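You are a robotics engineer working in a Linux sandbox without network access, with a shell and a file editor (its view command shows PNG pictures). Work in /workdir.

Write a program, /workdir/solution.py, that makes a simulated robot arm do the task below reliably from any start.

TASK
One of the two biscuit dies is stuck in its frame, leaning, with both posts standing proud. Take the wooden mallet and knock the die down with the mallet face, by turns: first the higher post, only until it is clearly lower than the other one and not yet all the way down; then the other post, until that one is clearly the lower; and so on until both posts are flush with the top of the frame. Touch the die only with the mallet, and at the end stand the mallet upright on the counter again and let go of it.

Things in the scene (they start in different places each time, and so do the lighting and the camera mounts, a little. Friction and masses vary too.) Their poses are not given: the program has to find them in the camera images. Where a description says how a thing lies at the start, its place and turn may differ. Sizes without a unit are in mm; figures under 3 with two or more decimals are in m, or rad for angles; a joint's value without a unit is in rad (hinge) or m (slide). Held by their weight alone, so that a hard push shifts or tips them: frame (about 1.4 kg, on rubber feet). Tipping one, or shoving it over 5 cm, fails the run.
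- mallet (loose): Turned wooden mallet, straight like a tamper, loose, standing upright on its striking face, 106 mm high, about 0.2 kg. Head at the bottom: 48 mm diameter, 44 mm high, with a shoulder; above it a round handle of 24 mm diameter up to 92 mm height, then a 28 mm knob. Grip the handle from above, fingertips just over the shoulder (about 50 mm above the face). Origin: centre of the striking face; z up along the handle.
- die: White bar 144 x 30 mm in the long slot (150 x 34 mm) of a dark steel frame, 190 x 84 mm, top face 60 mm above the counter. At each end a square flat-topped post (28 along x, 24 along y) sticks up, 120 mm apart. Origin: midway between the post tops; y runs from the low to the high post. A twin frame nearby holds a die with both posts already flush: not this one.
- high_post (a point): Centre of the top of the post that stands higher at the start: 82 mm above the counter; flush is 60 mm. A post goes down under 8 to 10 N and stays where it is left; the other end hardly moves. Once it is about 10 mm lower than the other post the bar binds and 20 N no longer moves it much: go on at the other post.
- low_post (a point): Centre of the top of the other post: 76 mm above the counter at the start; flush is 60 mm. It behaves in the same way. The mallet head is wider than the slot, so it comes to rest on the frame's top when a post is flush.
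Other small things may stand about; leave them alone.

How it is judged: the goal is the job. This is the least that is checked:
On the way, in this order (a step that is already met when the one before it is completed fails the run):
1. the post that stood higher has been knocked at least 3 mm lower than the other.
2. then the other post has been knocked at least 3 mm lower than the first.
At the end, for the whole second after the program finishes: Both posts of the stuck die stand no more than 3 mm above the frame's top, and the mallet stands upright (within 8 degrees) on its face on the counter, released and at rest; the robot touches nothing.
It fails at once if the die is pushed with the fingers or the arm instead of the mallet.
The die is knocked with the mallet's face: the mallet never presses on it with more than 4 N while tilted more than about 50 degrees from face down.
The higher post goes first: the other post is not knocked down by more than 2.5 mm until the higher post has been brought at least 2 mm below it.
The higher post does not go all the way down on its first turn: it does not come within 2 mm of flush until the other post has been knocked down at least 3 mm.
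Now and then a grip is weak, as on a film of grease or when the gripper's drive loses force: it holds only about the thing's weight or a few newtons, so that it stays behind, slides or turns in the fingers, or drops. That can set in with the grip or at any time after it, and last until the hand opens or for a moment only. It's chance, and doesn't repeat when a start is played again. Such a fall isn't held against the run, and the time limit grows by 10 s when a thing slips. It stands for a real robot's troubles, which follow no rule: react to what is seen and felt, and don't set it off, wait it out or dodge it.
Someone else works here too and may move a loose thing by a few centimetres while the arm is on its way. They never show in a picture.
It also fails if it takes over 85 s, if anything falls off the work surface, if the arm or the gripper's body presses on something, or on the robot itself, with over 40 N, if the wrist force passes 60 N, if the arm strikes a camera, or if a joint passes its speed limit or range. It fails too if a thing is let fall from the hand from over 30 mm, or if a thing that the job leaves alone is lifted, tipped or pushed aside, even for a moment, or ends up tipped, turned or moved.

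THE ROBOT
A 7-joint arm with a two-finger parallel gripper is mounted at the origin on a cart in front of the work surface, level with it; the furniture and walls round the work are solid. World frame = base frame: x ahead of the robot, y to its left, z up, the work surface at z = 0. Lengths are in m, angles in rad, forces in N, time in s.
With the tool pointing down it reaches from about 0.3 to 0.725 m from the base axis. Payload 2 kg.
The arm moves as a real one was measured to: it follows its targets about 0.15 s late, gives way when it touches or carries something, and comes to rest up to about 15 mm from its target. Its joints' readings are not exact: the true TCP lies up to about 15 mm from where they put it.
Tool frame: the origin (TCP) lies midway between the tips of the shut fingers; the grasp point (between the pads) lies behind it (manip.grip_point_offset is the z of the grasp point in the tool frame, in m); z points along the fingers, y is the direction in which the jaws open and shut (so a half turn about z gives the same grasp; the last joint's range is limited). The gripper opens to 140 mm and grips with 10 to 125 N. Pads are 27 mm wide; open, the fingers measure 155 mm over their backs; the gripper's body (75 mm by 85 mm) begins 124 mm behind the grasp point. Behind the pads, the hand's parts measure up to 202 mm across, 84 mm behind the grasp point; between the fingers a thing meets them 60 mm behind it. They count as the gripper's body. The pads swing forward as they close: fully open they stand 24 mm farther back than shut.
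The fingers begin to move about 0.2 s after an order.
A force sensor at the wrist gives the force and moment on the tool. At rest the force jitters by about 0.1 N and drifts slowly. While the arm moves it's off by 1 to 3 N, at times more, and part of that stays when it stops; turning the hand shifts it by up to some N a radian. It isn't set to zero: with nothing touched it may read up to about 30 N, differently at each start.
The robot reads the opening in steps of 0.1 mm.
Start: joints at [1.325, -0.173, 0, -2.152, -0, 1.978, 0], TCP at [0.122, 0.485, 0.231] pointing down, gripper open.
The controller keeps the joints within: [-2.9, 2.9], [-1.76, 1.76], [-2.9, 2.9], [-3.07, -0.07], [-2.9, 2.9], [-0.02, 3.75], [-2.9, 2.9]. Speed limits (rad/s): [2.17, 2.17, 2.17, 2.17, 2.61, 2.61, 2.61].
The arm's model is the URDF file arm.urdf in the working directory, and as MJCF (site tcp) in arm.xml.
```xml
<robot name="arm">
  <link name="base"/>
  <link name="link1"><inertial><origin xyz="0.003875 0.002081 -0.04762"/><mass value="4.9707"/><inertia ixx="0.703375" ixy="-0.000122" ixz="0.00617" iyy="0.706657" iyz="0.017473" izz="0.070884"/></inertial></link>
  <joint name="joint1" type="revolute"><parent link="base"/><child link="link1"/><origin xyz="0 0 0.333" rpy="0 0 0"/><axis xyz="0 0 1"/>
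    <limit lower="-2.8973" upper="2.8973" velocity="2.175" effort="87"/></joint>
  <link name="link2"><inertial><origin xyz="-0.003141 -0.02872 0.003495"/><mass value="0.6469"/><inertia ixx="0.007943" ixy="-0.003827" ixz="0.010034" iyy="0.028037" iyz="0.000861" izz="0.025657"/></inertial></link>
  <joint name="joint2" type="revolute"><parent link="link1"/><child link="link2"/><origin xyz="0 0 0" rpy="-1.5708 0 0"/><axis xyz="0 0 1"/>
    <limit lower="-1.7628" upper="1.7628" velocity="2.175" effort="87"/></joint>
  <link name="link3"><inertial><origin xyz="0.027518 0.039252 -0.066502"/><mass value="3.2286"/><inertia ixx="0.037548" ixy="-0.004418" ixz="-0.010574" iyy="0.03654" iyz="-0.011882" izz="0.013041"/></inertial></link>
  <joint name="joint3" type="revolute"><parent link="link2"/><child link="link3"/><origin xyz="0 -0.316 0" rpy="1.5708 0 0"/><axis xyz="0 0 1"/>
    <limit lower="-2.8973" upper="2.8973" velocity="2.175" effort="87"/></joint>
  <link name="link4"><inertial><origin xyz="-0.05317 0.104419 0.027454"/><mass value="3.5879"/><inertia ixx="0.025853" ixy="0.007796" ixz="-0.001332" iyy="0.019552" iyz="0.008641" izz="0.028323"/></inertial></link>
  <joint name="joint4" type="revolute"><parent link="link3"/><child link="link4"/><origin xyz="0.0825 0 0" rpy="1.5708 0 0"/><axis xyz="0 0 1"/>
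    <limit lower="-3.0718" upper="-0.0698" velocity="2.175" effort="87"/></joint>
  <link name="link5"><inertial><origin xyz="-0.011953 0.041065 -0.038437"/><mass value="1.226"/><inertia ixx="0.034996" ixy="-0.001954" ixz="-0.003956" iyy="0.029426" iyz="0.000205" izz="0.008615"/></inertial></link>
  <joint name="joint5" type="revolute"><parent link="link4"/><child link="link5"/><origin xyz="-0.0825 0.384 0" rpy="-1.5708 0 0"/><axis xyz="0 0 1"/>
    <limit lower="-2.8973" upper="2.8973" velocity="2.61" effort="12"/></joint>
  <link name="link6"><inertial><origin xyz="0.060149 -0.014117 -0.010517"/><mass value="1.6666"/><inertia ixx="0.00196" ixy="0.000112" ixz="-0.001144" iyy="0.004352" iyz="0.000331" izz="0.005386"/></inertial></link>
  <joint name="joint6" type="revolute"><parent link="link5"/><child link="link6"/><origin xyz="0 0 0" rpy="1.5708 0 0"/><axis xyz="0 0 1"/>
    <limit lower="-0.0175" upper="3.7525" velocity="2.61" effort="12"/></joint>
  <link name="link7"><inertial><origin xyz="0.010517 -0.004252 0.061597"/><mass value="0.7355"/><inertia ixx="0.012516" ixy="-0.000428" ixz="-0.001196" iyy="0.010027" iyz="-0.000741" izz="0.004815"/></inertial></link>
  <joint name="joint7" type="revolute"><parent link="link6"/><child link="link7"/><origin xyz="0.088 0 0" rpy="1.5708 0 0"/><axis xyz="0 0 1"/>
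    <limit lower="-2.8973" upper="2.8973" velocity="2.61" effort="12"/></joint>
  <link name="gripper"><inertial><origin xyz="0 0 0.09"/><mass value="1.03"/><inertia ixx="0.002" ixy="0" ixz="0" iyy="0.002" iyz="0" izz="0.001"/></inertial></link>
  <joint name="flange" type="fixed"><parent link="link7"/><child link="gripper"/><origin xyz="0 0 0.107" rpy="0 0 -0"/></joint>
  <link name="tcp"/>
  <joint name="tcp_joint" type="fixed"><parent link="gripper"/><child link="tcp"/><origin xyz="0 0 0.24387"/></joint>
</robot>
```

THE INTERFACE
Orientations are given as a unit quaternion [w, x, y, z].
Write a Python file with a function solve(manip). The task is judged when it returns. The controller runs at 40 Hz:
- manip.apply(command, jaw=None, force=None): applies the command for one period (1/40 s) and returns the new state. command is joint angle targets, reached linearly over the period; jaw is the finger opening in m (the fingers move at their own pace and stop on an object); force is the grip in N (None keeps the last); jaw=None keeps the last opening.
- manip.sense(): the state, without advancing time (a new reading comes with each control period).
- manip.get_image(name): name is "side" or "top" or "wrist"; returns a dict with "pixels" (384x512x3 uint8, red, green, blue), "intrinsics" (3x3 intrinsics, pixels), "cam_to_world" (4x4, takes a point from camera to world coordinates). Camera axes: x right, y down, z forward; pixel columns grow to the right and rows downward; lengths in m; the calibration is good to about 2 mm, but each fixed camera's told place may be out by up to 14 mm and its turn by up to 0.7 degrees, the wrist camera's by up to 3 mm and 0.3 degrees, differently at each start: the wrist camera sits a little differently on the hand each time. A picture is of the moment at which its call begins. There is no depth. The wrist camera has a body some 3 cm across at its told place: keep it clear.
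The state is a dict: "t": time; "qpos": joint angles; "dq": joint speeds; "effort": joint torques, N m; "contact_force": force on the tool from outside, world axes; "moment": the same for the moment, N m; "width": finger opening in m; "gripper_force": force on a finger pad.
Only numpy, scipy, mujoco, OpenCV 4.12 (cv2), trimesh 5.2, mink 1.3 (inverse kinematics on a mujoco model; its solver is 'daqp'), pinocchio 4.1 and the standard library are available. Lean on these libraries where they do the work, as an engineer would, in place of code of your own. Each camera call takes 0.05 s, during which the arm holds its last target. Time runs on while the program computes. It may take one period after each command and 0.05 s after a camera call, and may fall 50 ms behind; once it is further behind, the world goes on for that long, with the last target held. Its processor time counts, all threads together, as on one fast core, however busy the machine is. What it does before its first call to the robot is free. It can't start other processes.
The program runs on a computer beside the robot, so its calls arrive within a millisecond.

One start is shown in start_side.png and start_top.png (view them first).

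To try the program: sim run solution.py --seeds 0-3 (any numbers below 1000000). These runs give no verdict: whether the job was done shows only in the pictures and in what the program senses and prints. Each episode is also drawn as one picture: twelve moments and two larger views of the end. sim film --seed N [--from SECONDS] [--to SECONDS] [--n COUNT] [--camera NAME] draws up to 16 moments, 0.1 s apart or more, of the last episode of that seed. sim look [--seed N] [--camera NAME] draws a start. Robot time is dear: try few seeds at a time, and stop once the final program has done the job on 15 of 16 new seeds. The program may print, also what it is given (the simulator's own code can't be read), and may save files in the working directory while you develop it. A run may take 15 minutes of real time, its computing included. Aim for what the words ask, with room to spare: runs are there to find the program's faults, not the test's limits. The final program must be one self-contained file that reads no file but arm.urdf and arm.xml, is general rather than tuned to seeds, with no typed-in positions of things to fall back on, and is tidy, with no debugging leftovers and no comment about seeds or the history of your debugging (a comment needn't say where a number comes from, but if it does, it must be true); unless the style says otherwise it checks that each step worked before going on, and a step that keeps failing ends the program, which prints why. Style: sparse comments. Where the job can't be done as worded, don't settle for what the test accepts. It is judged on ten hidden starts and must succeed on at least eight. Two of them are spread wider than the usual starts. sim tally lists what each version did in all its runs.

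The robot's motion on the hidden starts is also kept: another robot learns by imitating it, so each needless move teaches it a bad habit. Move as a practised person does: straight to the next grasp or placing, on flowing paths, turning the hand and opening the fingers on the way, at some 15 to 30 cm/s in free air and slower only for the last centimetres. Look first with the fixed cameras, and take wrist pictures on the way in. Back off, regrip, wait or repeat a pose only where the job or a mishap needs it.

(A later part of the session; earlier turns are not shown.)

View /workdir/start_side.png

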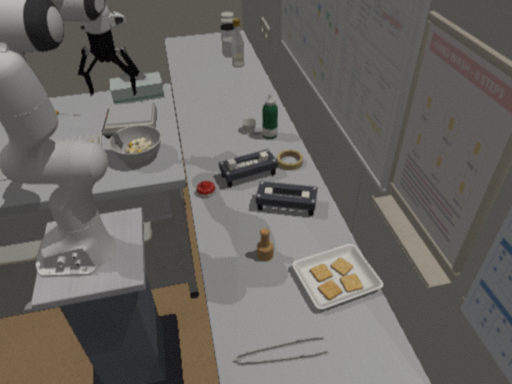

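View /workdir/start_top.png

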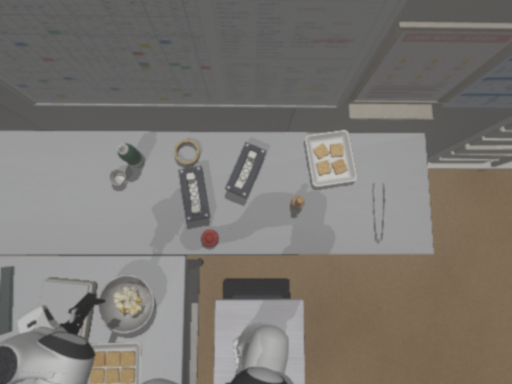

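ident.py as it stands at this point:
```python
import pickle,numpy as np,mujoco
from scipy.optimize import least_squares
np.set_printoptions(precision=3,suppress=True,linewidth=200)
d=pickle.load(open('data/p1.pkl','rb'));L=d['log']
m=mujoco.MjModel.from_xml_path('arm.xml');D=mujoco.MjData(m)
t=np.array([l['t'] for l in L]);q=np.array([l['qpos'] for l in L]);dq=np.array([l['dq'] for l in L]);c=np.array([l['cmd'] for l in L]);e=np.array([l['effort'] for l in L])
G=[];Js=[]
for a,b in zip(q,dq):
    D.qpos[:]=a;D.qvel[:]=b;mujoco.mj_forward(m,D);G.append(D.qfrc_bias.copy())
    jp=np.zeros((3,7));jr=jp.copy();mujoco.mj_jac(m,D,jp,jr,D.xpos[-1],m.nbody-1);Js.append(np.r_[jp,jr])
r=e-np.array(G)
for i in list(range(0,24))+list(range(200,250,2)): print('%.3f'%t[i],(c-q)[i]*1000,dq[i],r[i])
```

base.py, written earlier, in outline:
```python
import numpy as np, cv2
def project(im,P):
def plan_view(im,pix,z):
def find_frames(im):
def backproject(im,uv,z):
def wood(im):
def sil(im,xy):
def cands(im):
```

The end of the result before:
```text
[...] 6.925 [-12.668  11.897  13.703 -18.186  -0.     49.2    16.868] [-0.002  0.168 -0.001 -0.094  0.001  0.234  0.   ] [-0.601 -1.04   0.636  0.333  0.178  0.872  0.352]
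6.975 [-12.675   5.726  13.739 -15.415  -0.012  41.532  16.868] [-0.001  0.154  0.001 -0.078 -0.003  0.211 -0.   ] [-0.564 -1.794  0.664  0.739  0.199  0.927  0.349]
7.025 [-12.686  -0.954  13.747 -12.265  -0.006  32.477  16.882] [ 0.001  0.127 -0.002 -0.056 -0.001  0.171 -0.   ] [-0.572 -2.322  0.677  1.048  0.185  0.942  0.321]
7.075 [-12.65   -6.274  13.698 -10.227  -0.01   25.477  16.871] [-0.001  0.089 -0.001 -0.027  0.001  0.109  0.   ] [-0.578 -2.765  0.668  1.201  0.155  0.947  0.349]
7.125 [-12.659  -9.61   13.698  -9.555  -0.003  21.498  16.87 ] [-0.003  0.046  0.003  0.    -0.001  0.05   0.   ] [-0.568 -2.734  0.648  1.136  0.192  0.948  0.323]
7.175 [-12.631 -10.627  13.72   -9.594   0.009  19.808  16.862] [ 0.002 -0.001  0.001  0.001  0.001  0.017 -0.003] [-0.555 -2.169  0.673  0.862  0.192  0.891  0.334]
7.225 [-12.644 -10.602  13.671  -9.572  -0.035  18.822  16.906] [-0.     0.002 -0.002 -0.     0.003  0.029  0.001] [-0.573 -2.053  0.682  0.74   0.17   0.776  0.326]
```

```bash
cd /workdir; sed -i '$d' ident.py; cat >> ident.py <<'E'
for i,a in enumerate(q):
    D.qpos[:]=a;mujoco.mj_forward(m,D);jp=np.zeros((3,7));jr=jp.copy();mujoco.mj_jacSite(m,D,jp,jr,0);Js.append(np.r_[jp,jr])
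Jf=np.array(Js[:len(q)]);Jt=np.array(Js[len(q):])
ok=np.r_[[False]*2,(np.diff(t)[1:]<.03)&(np.diff(t)[:-1]<.03)]
for name,J in(('flange',Jf),('tcp',Jt)):
 for lag in (0,.5,1,1.5,2):
  cl=np.array([np.interp(t-lag/40,t,c[:,j]) for j in range(7)]).T
  E=cl-q; A=[]
  for X in (E,-dq):
    for j in range(7): a=np.zeros_like(X);a[:,j]=X[:,j];A.append(a)
    for sl in (slice(0,3),slice(3,6)): A.append(np.einsum('nij,nik,nk->nj',J[:,sl],J[:,sl],X))
  for j in range(7): a=np.zeros_like(E);a[:,j]=1;A.append(a)
  A=np.stack([a[ok].ravel() for a in A],1);x=np.linalg.lstsq(A,r[ok].ravel(),rcond=None)[0]
  print(name,lag,np.std(A@x-r[ok].ravel()).round(3),x[:9].round(1),x[9:18].round(1),x[18:].round(2))
E
python ident.py
```

```text
flange 0 0.5 [ 50.5  21.   44.6  19.7 -21.8  21.6  14.5 443.9   5.1] [10.3  3.3  2.8  4.6  1.6  2.   0.5 54.   1.9] [ 0.27 -0.66  0.27  0.32  0.14  0.13  0.02]
flange 0.5 0.437 [ 54.6  21.   40.5  21.9  18.8  22.1  13.7 501.2   7.2] [10.   3.6 -0.2  5.2  0.2  2.1  0.6 55.3  2.1] [ 0.32 -0.56  0.32  0.24  0.12  0.1   0.01]
flange 1 0.363 [ 56.6  20.9  38.2  23.7  63.7  22.7  12.7 566.2   9.5] [ 9.4  3.9 -3.1  5.6 -1.3  2.1  0.7 56.   2.3] [ 0.33 -0.44  0.34  0.15  0.1   0.07 -0.01]
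flange 1.5 0.285 [ 56.4  21.5  37.4  24.8  95.1  23.2  11.8 627.2  11.6] [ 8.4  4.4 -4.4  5.7 -2.4  2.1  0.8 54.2  2.4] [ 0.31 -0.32  0.32  0.07  0.08  0.04 -0.03]
flange 2 0.199 [ 53.1  22.7  40.1  25.  127.8  23.8  10.8 687.8  13.6] [ 7.2  5.  -4.5  5.7 -3.2  2.1  0.9 50.6  2.4] [ 0.25 -0.2   0.26 -0.01  0.05  0.01 -0.04]
tcp 0 0.588 [  116.4    58.5   107.8     7.8 -1212.8    22.6    18.3   257.1    -4. ] [ 20.7   9.4  20.9   1.2 -21.3   4.2  -0.8  28.6  -0.2] [ 0.92 -0.7  -0.87  0.29  0.34  0.05 -0.02]
tcp 0.5 0.553 [  130.6    62.7   104.8    10.7 -1218.2    23.9    19.1   283.7    -4.5] [ 21.    9.7  20.    2.2 -22.1   4.5  -0.8  28.6  -0.1] [ 1.04 -0.63 -0.87  0.23  0.34  0.03 -0.02]
tcp 1 0.517 [  143.     67.    101.7    13.8 -1218.4    25.4    20.    314.5    -5.2] [ 20.5   9.9  19.1   3.1 -22.7   4.8  -0.8  28.3  -0.1] [ 1.14 -0.56 -0.87  0.17  0.33 -0.   -0.02]
tcp 1.5 0.486 [  151.7    71.2    98.7    16.6 -1239.9    26.8    20.8   344.1    -5.8] [ 19.3  10.   18.7   3.9 -22.6   4.9  -0.8  27.   -0.1] [ 1.18 -0.48 -0.89  0.12  0.31 -0.03 -0.02]
tcp 2 0.463 [  155.8    75.3    96.5    19.1 -1244.2    28.2    21.7   374.9    -6.5] [ 17.3   9.9  18.6   4.6 -22.    5.1  -0.9  25.   -0. ] [ 1.16 -0.41 -0.91  0.06  0.3  -0.05 -0.02]
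```

```bash
cd /workdir; python - <<'E'
s=open('ident.py').read()
s=s.replace("(('flange',Jf),('tcp',Jt))","(('flange',Jf),)").replace("(0,.5,1,1.5,2)","(2,2.25,2.5,2.75,3,3.5)")
s=s.replace("cl=np.array([np.interp(t-lag/40,t,c[:,j]) for j in range(7)]).T","tt=np.arange(t[0],t[-1]+1e-6,.025);cc=c[np.searchsorted(t,tt+1e-6)-1];cl=np.array([np.interp(t-lag/40,tt,cc[:,j]) for j in range(7)]).T").replace("A=np.stack([a[ok]","ok[:]=True;A=np.stack([a[ok]")
open('ident.py','w').write(s)
E
python ident.py
```

```text
flange 2 0.451 [  11.3   34.7   55.9   26.4 -350.5   24.8   14.5  552.7    8.5] [  2.9   6.6 -21.5   5.4   2.8   1.6   1.1  34.6   1.9] [-0.25 -0.38  0.04  0.22  0.09  0.08 -0.03]
flange 2.25 0.371 [  19.3   32.3   50.2   25.8 -220.    24.6   13.1  615.7   11. ] [  3.4   6.4 -19.9   5.3   0.7   1.6   1.2  36.4   2. ] [-0.14 -0.28  0.12  0.13  0.07  0.04 -0.04]
flange 2.5 0.274 [ 28.7  30.1  46.8  25.  -86.8  24.6  11.7 677.1  13.3] [  4.1   6.4 -16.    5.2  -1.2   1.7   1.3  37.3   2.1] [-0.04 -0.18  0.15  0.04  0.05  0.01 -0.05]
flange 2.75 0.166 [ 37.4  28.5  47.1  23.9  40.2  24.8  10.6 729.5  15. ] [ 4.6  6.4 -9.   5.  -2.5  1.7  1.2 36.9  2.2] [ 0.03 -0.09  0.12 -0.04  0.03 -0.01 -0.06]
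flange 3 0.089 [ 41.9  28.4  52.3  22.8 151.   25.4   9.9 763.4  15.5] [ 4.8  6.5  1.   4.8 -2.9  1.7  1.1 34.8  2.1] [ 0.04 -0.04  0.01 -0.08  0.02 -0.02 -0.07]
flange 3.5 0.247 [ 53.6  27.4  65.   19.6 252.6  26.9   8.4 841.6  16.5] [ 5.3  6.6 27.6  4.3 -2.3  1.7  0.4 29.4  1.8] [ 0.08  0.08 -0.22 -0.17 -0.01 -0.05 -0.08]
```

```bash
cd /workdir; cat > surro.py <<'E'
import pickle,numpy as np,mujoco
from collections import deque
KQ=np.array([40,30,50,25,35,25,10.]);KD=np.array([4,6,5,5,3,2,1.]);KX=np.array([750]*3+[15]*3);KXD=np.array([37]*3+[2]*3)
class Arm:
    def __init__(s,q0,fr,visc=np.zeros(7),bias=np.zeros(7)):
        s.m=mujoco.MjModel.from_xml_path('arm.xml');s.m.opt.timestep=.0025;s.m.opt.gravity[:]=0;s.m.opt.integrator=3
        s.m.dof_frictionloss[:]=fr;s.m.dof_damping[:]=visc+KD;s.m.dof_solimp[:,:2]=.9999;s.m.dof_solref[:,0]=.005
        s.d=mujoco.MjData(s.m);s.d.qpos[:]=q0;mujoco.mj_forward(s.m,s.d);s.buf=deque([np.array(q0)]*30);s.last=np.array(q0);s.bias=bias;s.J=np.zeros((6,7))
    def apply(s,c):
        for i in range(10):
            s.buf.append(s.last+(c-s.last)*(i+1)/10);e=s.buf.popleft()-s.d.qpos;J=s.J
            mujoco.mj_jac(s.m,s.d,J[:3],J[3:],s.d.xpos[-1],s.m.nbody-1)
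            s.d.qfrc_applied[:]=KQ*e+J.T@(KX*(J@e)-KXD*(J@s.d.qvel))+s.bias
            mujoco.mj_step(s.m,s.d)
        s.last=np.array(c);return s.d.qpos.copy()
if __name__=='__main__':
    from scipy.optimize import least_squares
    np.set_printoptions(precision=3,suppress=True,linewidth=200)
    L=pickle.load(open('data/p1.pkl','rb'))['log']
    t=np.array([l['t'] for l in L]);q=np.array([l['qpos'] for l in L]);c=np.array([l['cmd'] for l in L])
    tt=np.arange(t[0],t[-1]+1e-6,.025);cc=c[np.searchsorted(t,tt+1e-6)-1];ix=np.round((t-t[0])*40).astype(int)
    def f(x):
        a=Arm(q[0],abs(x[:7]),abs(x[7:14]),x[14:]);return np.r_[((np.array([a.apply(k) for k in cc])[ix]-q)*1000).ravel(),x[7:]*3]
    r=least_squares(f,np.r_[1,1,.8,1,.7,.7,.4,np.ones(7)*.2,np.ones(7)*.01],diff_step=.02,max_nfev=25)
    print(r.x.reshape(3,7),r.fun[:-14].reshape(-1,7).std(0))
E
time python surro.py
```

```text
[[ 0.555  1.154  0.74   0.945 -2.599  0.896  0.493]
 [ 0.687  0.377  0.669  0.531 -0.    -0.    -0.001]
 [-0.001  1.324 -0.203 -0.952 -0.006  0.066 -0.053]] [0.582 0.562 0.443 0.382 0.017 0.252 0.202]

real	0m14.510s
user	0m17.728s
sys	0m0.080s
```

```bash
cd /workdir; cat > t2.py <<'E'
import pickle,cv2,numpy as np,mujoco
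from base import *
from scipy.optimize import least_squares
np.set_printoptions(precision=4,suppress=True,linewidth=200)
d=pickle.load(open('data/p1.pkl','rb'))
m=mujoco.MjModel.from_xml_path('arm.xml');D=mujoco.MjData(m)
for p in d['pics'][::3]:
    D.qpos[:]=p['state']['qpos'];mujoco.mj_kinematics(m,D);R=D.site_xmat[0].reshape(3,3);T=p['cam_to_world']
    print(R.T@(T[:3,3]-D.site_xpos[0]),(R.T@T[:3,:3])[:,2])
def world(f,P):
    c,s=np.cos(f[3]),np.sin(f[3]);return np.asarray(P)@np.array([[c,s,0],[-s,c,0],[0,0,1]])+f[:3]
def disc(a,b):
    r=np.hypot(*np.mgrid[-9:10,-9:10]);return ((r>=a)&(r<=b)).astype(np.uint8)
for F in d['fr']:
  f=np.array([F[0],F[1],.06,F[2]]);obs=[]
  for k,im in enumerate(d['pics']):
    g=cv2.cvtColor(im['pixels'],cv2.COLOR_RGB2GRAY).astype(np.float32)
    cr=np.float32([[0,0],[260,0],[260,160],[0,160]]);uv=project(im,world(f,np.c_[(cr-(130,80))/1000,np.zeros(4)]))
    H=cv2.getPerspectiveTransform(cr,np.float32(uv));v=cv2.warpPerspective(g,H,(260,160),flags=cv2.INTER_LINEAR|cv2.WARP_INVERSE_MAP)
    L=np.log(v+5);S=cv2.erode(L,disc(0,2.5))-cv2.dilate(L,disc(7,8))
    n,lab,st,cen=cv2.connectedComponentsWithStats((S>.35).astype(np.uint8));o=[]
    for c in cen[1:]:
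        w=cv2.getRectSubPix(v,(19,19),tuple(c));lo=np.median(w[disc(7,8)>0]);hi=np.median(w[disc(0,2.5)>0]);w=((w-lo)/(hi-lo)*1.4-.2).clip(0,1)*disc(0,7)
        M=cv2.moments(w);c=c+(M['m10']/M['m00']-9,M['m01']/M['m00']-9);o.append((*(c-(130,80)),np.sqrt(M['m00']/np.pi)))
        obs.append((k,np.sign(c-(130,80)),cv2.perspectiveTransform(c[None,None],H)[0,0]))
    print(k,np.round(o,1).tolist())
  def res(x): return np.concatenate([project(d['pics'][k],world(x[:4],[*(s*x[4:6]),0]))-u for k,s,u in obs])
  r=least_squares(res,np.r_[f,.085,.032],loss='soft_l1',f_scale=.5);print(r.x,np.abs(r.fun).mean())
E
python t2.py
```

```text
[-0.0763 -0.0097 -0.2246] [0.2319 0.0012 0.9727]
[-0.0762 -0.0097 -0.2246] [0.2319 0.0012 0.9727]
[-0.0762 -0.0097 -0.2246] [0.2319 0.0012 0.9727]
[-0.0762 -0.0097 -0.2246] [0.2319 0.0012 0.9727]
[-0.0763 -0.0097 -0.2246] [0.2319 0.0012 0.9728]
[-0.0762 -0.0097 -0.2246] [0.2319 0.0012 0.9727]
0 [[68.7, -37.4, 5.4], [74.7, 26.6, 3.8]]
1 [[70.7, -37.5, 5.3], [74.0, 26.9, 5.3]]
2 [[77.0, 26.5, 5.3]]
3 [[77.3, -37.2, 5.3], [80.2, 26.4, 5.2]]
4 [[79.9, -36.2, 5.2], [-97.9, -29.6, 5.3], [82.9, 26.8, 5.1], [-95.5, 34.3, 5.2], [130.5, 79.4, 5.7]]
5 [[81.2, -35.0, 5.1], [-94.4, -28.6, 5.2], [84.3, 27.3, 5.1], [-91.9, 34.4, 5.2]]
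6 [[81.5, -34.3, 5.1], [-92.6, -28.0, 5.1], [84.9, 27.8, 5.1], [-90.0, 34.8, 5.2]]
7 [[81.4, -33.7, 5.0], [84.7, 28.1, 5.0], [-89.5, 35.0, 5.2]]
8 [[81.0, -32.6, 5.0], [-91.8, -26.8, 5.1], [84.4, 28.9, 5.0], [-89.1, 35.4, 5.1]]
9 [[-91.4, -24.3, 5.1], [83.7, 30.9, 5.0], [-88.8, 36.9, 5.1]]
10 [[-87.8, 39.6, 5.1]]
11 []
12 []
13 []
14 []
15 []
16 []
[0.4997 0.3329 0.0661 2.9634 0.0857 0.031 ] 2.2102753609950265
0 []
1 []
2 []
3 []
4 [[71.7, -47.8, 5.2], [74.9, 18.0, 5.4]]
5 [[-104.6, 25.8, 5.4], [77.2, 23.8, 4.4]]
6 [[76.4, -40.8, 5.3], [-105.1, -37.0, 5.4], [-102.3, 28.4, 5.4]]
7 [[76.6, -39.8, 5.3], [-104.7, -35.9, 5.4], [78.9, 24.7, 5.3], [-101.9, 29.4, 5.4]]
8 [[77.6, -39.4, 5.2], [-102.6, -35.8, 5.4], [79.7, 24.8, 5.3], [-100.2, 29.2, 5.3]]
9 [[78.2, -38.7, 5.2], [77.2, 25.2, 3.1]]
10 [[-97.1, -34.6, 5.3], [80.3, 26.3, 5.1], [-95.0, 29.3, 5.3]]
11 [[77.0, -34.0, 5.1], [-95.4, -32.6, 5.2], [79.1, 28.2, 5.1]]
12 [[-95.2, -30.1, 5.1], [-93.1, 32.3, 5.1]]
13 [[-95.4, -28.2, 5.1], [-93.3, 33.8, 5.0]]
14 [[-96.1, -27.3, 4.7], [-93.4, 34.3, 5.0]]
15 [[-96.1, -27.3, 4.7], [-93.4, 34.3, 5.0]]
16 []
[0.6512 0.0719 0.0635 1.7979 0.0881 0.0316] 1.8669035858109468
```

```bash
cd /workdir; python - <<'E'
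s=open('t2.py').read()
s=s.replace("for F in d['fr']:","ALL=[];F0=[]\nfor fi,F in enumerate(d['fr']):").replace("    print(k,np.round(o,1).tolist())\n","")
s=s.replace("        obs.append(","        if 4.8<o[-1][2]<5.5: obs.append(")
s+='''
  ALL+=[(fi,*o) for o in obs];F0.append(r.x[:4])
from scipy.spatial.transform import Rotation as Rot
def fkT(q):
    D.qpos[:]=q;mujoco.mj_kinematics(m,D);T=np.eye(4);T[:3,:3]=D.site_xmat[0].reshape(3,3);T[:3,3]=D.site_xpos[0];return T
X=np.linalg.inv(fkT(d['pics'][0]['state']['qpos']))@d['pics'][0]['cam_to_world']
def res(x,use):
    x=x*np.r_[np.ones(10),use];ims=[]
    for p in d['pics']:
        E=np.eye(4);E[:3,:3]=Rot.from_rotvec(x[17:20]).as_matrix();K=p['intrinsics'].copy();K[:2,:2]*=1+x[20]
        ims.append(dict(cam_to_world=fkT(p['state']['qpos']+x[10:17]+x[21]*p['state']['dq'])@X@E,intrinsics=K))
    o=[]
    for fi,k,s,u in ALL:
        a=project(ims[k],world(x[4*fi:4*fi+4],[*(s*x[8:10]),0]));c=K[:2,2];a=c+(a-c)*(1+x[22]*((a-c)**2).sum()/291**2);o.append(a-u)
    return np.r_[np.ravel(o),x[10:17]*20,x[17:20]*20,x[20]*20]
for name,use in dict(rot=[0]*7+[1]*3+[0,0,0],joints=[1]*7+[0]*6,dist=[0]*7+[1]*3+[0,0,1],lat=[0]*7+[1]*3+[0,1,0],all=[1]*13).items():
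    r=least_squares(res,np.r_[F0[0],F0[1],.085,.032,np.zeros(13)],args=(np.array(use),),loss='soft_l1',f_scale=.5,x_scale=.01);print(name,np.abs(r.fun).mean(),r.x[:10],'\\n   ',r.x[10:]*use)
'''
open('t2.py','w').write(s)
E
python t2.py | tail -12
```

```text
[0.4998 0.3331 0.0655 2.9638 0.0858 0.031 ] 1.3355415269897324
[0.6513 0.072  0.0641 1.8015 0.0883 0.032 ] 1.7976813544216728
rot 0.1476611094959628 [0.4911 0.3417 0.065  2.9774 0.6444 0.0839 0.0671 1.8142 0.0866 0.0312] 
    [ 0.     -0.      0.      0.      0.      0.      0.      0.0087  0.0279 -0.0069  0.      0.      0.    ]
joints 0.0688885395015662 [0.4838 0.3487 0.0599 2.9933 0.641  0.0944 0.0604 1.8298 0.0863 0.0311] 
    [ 0.      0.0057  0.0128 -0.0113  0.0306  0.0064 -0.0311  0.      0.      0.      0.      0.      0.    ]
dist 0.14583484016024983 [0.4913 0.3418 0.0653 2.9772 0.6445 0.0838 0.0675 1.8141 0.0866 0.0312] 
    [-0.      0.     -0.     -0.      0.      0.     -0.      0.0081  0.0277 -0.0067 -0.      0.     -0.0023]
lat 0.12624695583570694 [0.4908 0.3414 0.0653 2.9771 0.644  0.0838 0.0672 1.8143 0.0865 0.0312] 
    [ 0.     -0.     -0.      0.     -0.      0.     -0.      0.0095  0.0283 -0.0074  0.      0.0014  0.    ]
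all 0.06953751270487071 [0.4845 0.3468 0.0646 2.9903 0.6409 0.0923 0.0653 1.8269 0.0862 0.0311] 
    [-0.      0.0051  0.0099 -0.0073  0.0239  0.0065 -0.0215  0.0061  0.0076 -0.0051 -0.0079  0.0007 -0.0004]
```

```bash
cd /workdir; cp t2.py t3.py; python - <<'E'
s=open('t3.py').read()
s=s[:s.index("for name,use in")]
s+='''
use=np.array([1]*7+[0]*6)
r=least_squares(res,np.r_[F0[0],F0[1],.085,.032,np.zeros(13)],args=(use,),loss='soft_l1',f_scale=.5,x_scale=.01);x=r.x
ims=[dict(p,cam_to_world=fkT(p['state']['qpos']+x[10:17])@X) for p in d['pics']]
pickle.dump((ims,x),open('data/cal.pkl','wb'))
H=np.arange(-4,28,.5)/1000;S=np.arange(-4,4.1,.25)/1000
u=np.linspace(-.8,.8,7);o=np.ones(7)
E=np.r_[np.c_[o,u],np.c_[-o,u],np.c_[u,o],np.c_[u,-o]];N=np.where(abs(E)==1,E,0);E=E*(.012,.014)
for fi in (0,1):
  f=x[4*fi:4*fi+4]
  for sg in(-1,1):
    tot=0
    for k,im in enumerate(ims):
        g=cv2.cvtColor(im['pixels'],cv2.COLOR_RGB2GRAY).astype(np.float32);L=np.log(g+5)
        v=[]
        for e in(-.0008,.0008):
            P=np.zeros((len(H),len(S),28,3));P[...,:2]=E+N*e+(sg*.06,0);P[...,0]+=S[:,None];P[...,2]=H[:,None,None]
            uv=project(im,world(f,P)).astype(np.float32).reshape(-1,28,2);v.append(cv2.remap(g,uv,None,cv2.INTER_LINEAR))
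        sc=(np.tanh((v[0]-v[1])/(v[0]+v[1]+1)*4)*(v[1]>15)).sum(1).reshape(len(H),len(S))
        i,j=np.unravel_index(sc.argmax(),sc.shape)
        if sc.max()>8: print('   ',k,H[i],S[j],sc.max().round(1))
        tot=tot+sc
    i,j=np.unravel_index(tot.argmax(),tot.shape);print(fi,sg,H[i],S[j],tot.max())
o=[]
for k in(10,11,13,16):
    im=ims[k];u,v=project(im,[.505,-.245,.05]);o.append(cv2.resize(cv2.getRectSubPix(im['pixels'],(110,110),(int(u)+.5,int(v)+.5)),None,fx=7,fy=7,interpolation=cv2.INTER_NEAREST))
cv2.imwrite('pics/w.png',(np.vstack([np.hstack(o[:2]),np.hstack(o[2:])])[...,::-1]*1.4).clip(0,255).astype(np.uint8))
'''
open('t3.py','w').write(s)
E
python t3.py | tail -n +9
```

View /workdir/pics/w.png

```text
    2 -0.002 -0.00025 24.5
    4 -0.001 0.00025 23.7
    5 -0.0015 0.0 24.2
    6 -0.0015 -0.00025 24.5
    7 -0.002 -0.00075 24.0
    8 -0.001 -0.00075 22.3
    9 -0.0015 -0.00075 24.1
0 -1 -0.002 -0.0005 170.85832
    1 0.002 0.0035 18.2
    2 0.004 0.00375 16.5
    3 0.0005 0.00175 19.0
    4 -0.0005 0.00025 20.8
    5 -0.001 0.00075 23.5
    6 -0.0015 0.00025 24.2
    7 -0.002 0.00025 24.5
    8 -0.002 0.00025 24.0
    9 -0.002 0.0 24.0
0 1 -0.002 0.0005 190.34607
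    5 0.0195 -0.00025 21.5
    6 0.02 0.0 21.9
    7 0.0195 -0.00075 21.9
    8 0.0195 -0.0005 18.7
    9 0.0195 0.0005 9.6
    10 0.02 -0.00025 20.8
    12 0.02 -0.00025 21.9
1 -1 0.0195 -0.00025 140.83014
    4 0.014 0.0005 20.4
    5 0.0145 0.00075 8.7
    6 0.0145 0.0005 13.0
    7 0.0135 0.00075 12.7
    8 0.014 0.00025 21.2
    9 0.014 0.00025 22.7
    11 0.014 0.0 21.8
1 1 0.014 0.00025 117.231026
```

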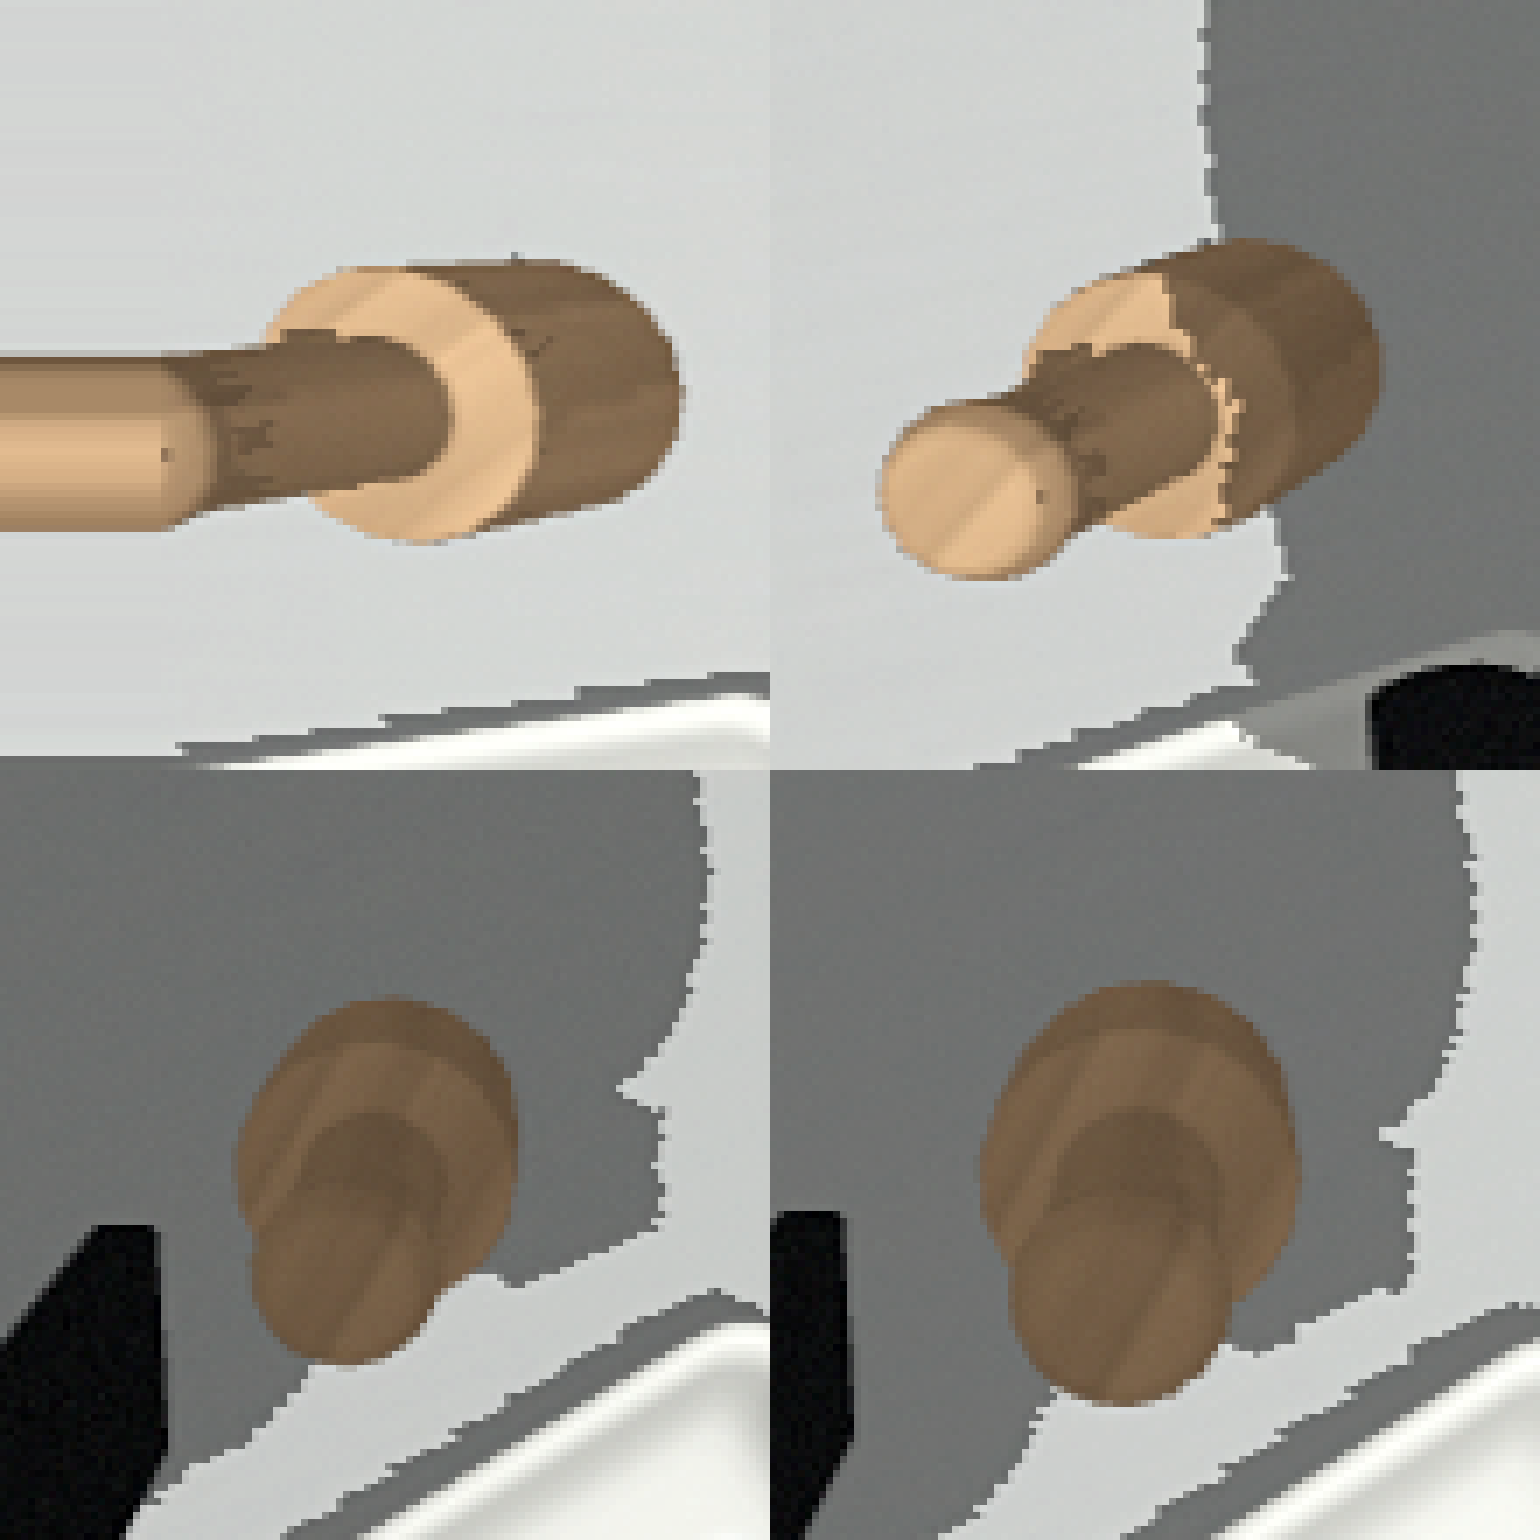

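```bash
cd /workdir; cat > motion.py <<'E'
from collections import deque
import mink, mujoco, numpy as np
DT = 1 / 40
MODEL = mujoco.MjModel.from_xml_path("arm.xml")
DATA = mujoco.MjData(MODEL)
K_JOINT = np.diag([40., 30, 50, 25, 35, 25, 10])
K_FLANGE = np.diag([750.] * 3 + [15.] * 3)
D_JOINT = np.diag([4., 6, 5, 5, 3, 2, 1])
D_FLANGE = np.diag([37.] * 3 + [2.] * 3)
FRICTION = np.array([.55, 1., .65, .85, .7, .8, .45])
P=dict(vff=.5,lag=5,ki=3.,fr=.9,acc=.7,kp=0.,eps=.002)
def tool_pose(q):
    DATA.qpos[:] = q
    mujoco.mj_kinematics(MODEL, DATA)
    T = np.eye(4)
    T[:3, :3], T[:3, 3] = DATA.site_xmat[0].reshape(3, 3), DATA.site_xpos[0]
    return T
def down(yaw):
    c, s = np.cos(yaw), np.sin(yaw)
    return np.array([[c, s, 0], [s, -c, 0], [0, 0, -1]])
class Arm:
    def __init__(self, manip):
        self.manip=manip; self.state=manip.sense(); q=self.state['qpos']
        self.config=mink.Configuration(MODEL,q)
        self.task=mink.FrameTask('tcp','site',1.,.5); self.posture=mink.PostureTask(MODEL,[0,0,.03,0,0,0,0]); self.posture.set_target(np.zeros(7))
        T=tool_pose(q); self.pos=T[:3,3]; self.yaw=np.arctan2(T[1,0],T[0,0]); self.vel=np.zeros(3)
        self.plan=deque([q]*12,12); self.trim=np.zeros(7); self.slack=np.zeros(7)
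    def step(self):
        self.task.set_target(mink.SE3.from_rotation_and_translation(mink.SO3.from_matrix(down(self.yaw)),self.pos))
        for _ in range(2): self.config.integrate_inplace(mink.solve_ik(self.config,[self.task,self.posture],1.,'daqp',damping=1e-6,limits=[]),1.)
        q=self.config.q; dq=q-self.plan[-1]; self.plan.append(q)
        J=np.zeros((6,7)); mujoco.mj_jacBody(MODEL,self.config.data,J[:3],J[3:],MODEL.nbody-1)
        K=K_JOINT+J.T@K_FLANGE@J; D=D_JOINT+J.T@D_FLANGE@J
        self.slack=np.clip(self.slack+dq/P['eps'],-1,1)
        err=self.plan[-2-P['lag']]-self.state['qpos']
        gate=1/(1+(np.linalg.norm(self.vel)/.1)**2)
        self.trim+=gate*P['ki']*DT*K@err
        tau=self.trim+P['fr']*FRICTION*self.slack+P['vff']*D@dq/DT
        self.state=self.manip.apply(q+np.linalg.solve(K,tau)+P['kp']*gate*err)
    def steer(self,want):
        dv=want-self.vel; self.vel=self.vel+dv*min(1,P['acc']*DT/(np.linalg.norm(dv)+1e-9)); self.pos=self.pos+self.vel*DT
    def follow(self,pts,speeds,yaw,blend=.03):
        i=0
        while True:
            d=pts[i]-self.pos; n=np.linalg.norm(d); last=i==len(pts)-1
            if not last and n<blend: i+=1; continue
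            if last and n<.0005: self.vel*=0; return
            after=0 if last else speeds[i+1]
            v=min(speeds[i],np.sqrt(after**2+P['acc']*n),n/(2*DT) if last else 9)
            self.steer(d/n*v); self.yaw+=np.clip(yaw-self.yaw,-1,1)*min(.2,np.linalg.norm(self.vel)*DT/n); self.step()
E
cat > tune.py <<'E'
import motion,surro,numpy as np,itertools
from motion import *
np.set_printoptions(precision=1,suppress=True,linewidth=200)
class M:
    def __init__(s,k,b):
        q=np.array([1.325,-.173,0,-2.152,0,1.978,0]);s.a=surro.Arm(q,np.array([.55,1.15,.74,.95,.75,.9,.49])*k,np.array([.6,.4,.6,.5,0,0,0]),b*np.array([0,1.3,-.2,-.95,0,.06,-.05]));s.q=q;s.log=[]
    def sense(s): return dict(qpos=s.q)
    def apply(s,c): s.q=s.a.apply(c);s.log.append(tool_pose(s.q));return s.sense()
def trial(k,b,g):
    m=M(k,b);a=Arm(m);g=np.array(g)
    a.follow([np.array([.45,.3,.21]),np.r_[g,.15],np.r_[g,.10],np.r_[g,.05]],[.28,.28,.15,.08],np.arctan2(g[1],g[0]),.02);n=len(m.log)
    for _ in range(20):a.step()
    T=np.array(m.log);e=(T[:,:3,3]-np.r_[g,.05])*1000;i=np.argmax(e[:,2]<55)
    return np.r_[np.hypot(*e[i,:2]),np.hypot(*e[n+5,:2]),np.hypot(*e[-1,:2]),e[n+5,2],e[:,2].min(),e[-1,2],np.degrees(np.hypot(*T[n+5,:2,2]))]
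for vff,lag in((0,6),(.5,5),(1,3)):
 for ki,kp,fr in((0,0,0),(0,0,.9),(2,0,.9),(4,0,.9),(2,.5,.9),(3,1,.9)):
  P.update(vff=vff,lag=lag,ki=ki,kp=kp,fr=fr)
  R=np.array([trial(k,b,g) for k,b in((.7,1),(1,1),(1.4,-1)) for g in((.5,-.25),(.42,-.05),(.6,-.06))]);print(vff,lag,ki,kp,fr,abs(R).mean(0),abs(R).max(0))
E
time python tune.py
```

```text
0 6 0 0 0 [8.3 5.8 4.7 3.2 3.5 3.4 1.2] [11.3  7.9  7.   7.4  6.1  6.2  1.8]
0 6 0 0 0.9 [8.  2.2 1.8 4.  4.3 4.3 0.4] [9.2 4.3 3.4 4.9 6.1 6.  0.9]
0 6 2 0 0.9 [5.1 0.7 1.4 0.9 1.9 1.6 0.1] [6.4 1.  1.8 1.4 2.7 2.5 0.2]
0 6 4 0 0.9 [4.6 0.4 1.3 1.  2.2 1.7 0.1] [5.8 0.7 1.9 1.2 2.5 2.3 0.1]
0 6 2 0.5 0.9 [5.3 0.8 1.5 1.1 1.8 1.4 0.1] [5.9 1.3 2.1 1.7 2.9 2.7 0.2]
0 6 3 1 0.9 [5.4 1.2 1.5 0.7 1.2 0.6 0. ] [6.4 1.8 2.8 1.8 3.2 2.2 0.1]
0.5 5 0 0 0 [8.3 5.4 4.7 3.5 3.6 3.5 1.2] [10.9  7.5  6.9  5.9  5.7  5.8  1.8]
0.5 5 0 0 0.9 [7.9 1.8 1.5 4.4 4.5 4.4 0.4] [10.1  3.8  3.2  6.3  6.6  6.4  0.9]
0.5 5 2 0 0.9 [4.7 0.6 1.  1.5 1.7 1.2 0.1] [5.7 0.9 1.3 2.1 2.4 2.  0.2]
0.5 5 4 0 0.9 [3.6 0.7 1.3 1.7 1.9 1.2 0.1] [4.8 1.  2.  1.9 2.2 1.7 0.1]
0.5 5 2 0.5 0.9 [4.9 0.8 1.3 1.4 1.5 0.9 0.1] [5.8 1.  1.9 2.4 2.6 2.2 0.2]
0.5 5 3 1 0.9 [4.5 1.  1.3 0.8 0.8 0.4 0.1] [5.5 1.3 2.5 2.1 2.3 2.  0.2]
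1 3 0 0 0 [8.4 5.1 4.6 3.9 3.9 3.6 1.2] [10.1  7.1  6.8  4.8  4.8  4.6  1.7]
1 3 0 0 0.9 [8.7 1.6 1.5 4.8 4.8 4.5 0.4] [11.7  3.4  3.1  7.7  7.7  7.2  0.8]
1 3 2 0 0.9 [7.6 0.7 1.1 3.9 3.9 2.  0.1] [9.2 1.  1.8 4.5 4.5 3.4 0.2]
1 3 4 0 0.9 [7.  0.9 2.4 4.3 4.3 1.6 0.1] [8.5 1.2 3.6 4.8 4.8 3.2 0.2]
1 3 2 0.5 0.9 [7.2 0.4 1.7 3.4 3.4 1.1 0.1] [8.4 0.8 3.1 4.6 4.6 3.  0.2]
1 3 3 1 0.9 [7.  0.7 1.5 1.9 1.9 0.6 0.1] [8.  1.3 3.  3.9 4.  1.1 0.2]

real	0m12.981s
user	0m13.457s
sys	0m0.069s
```

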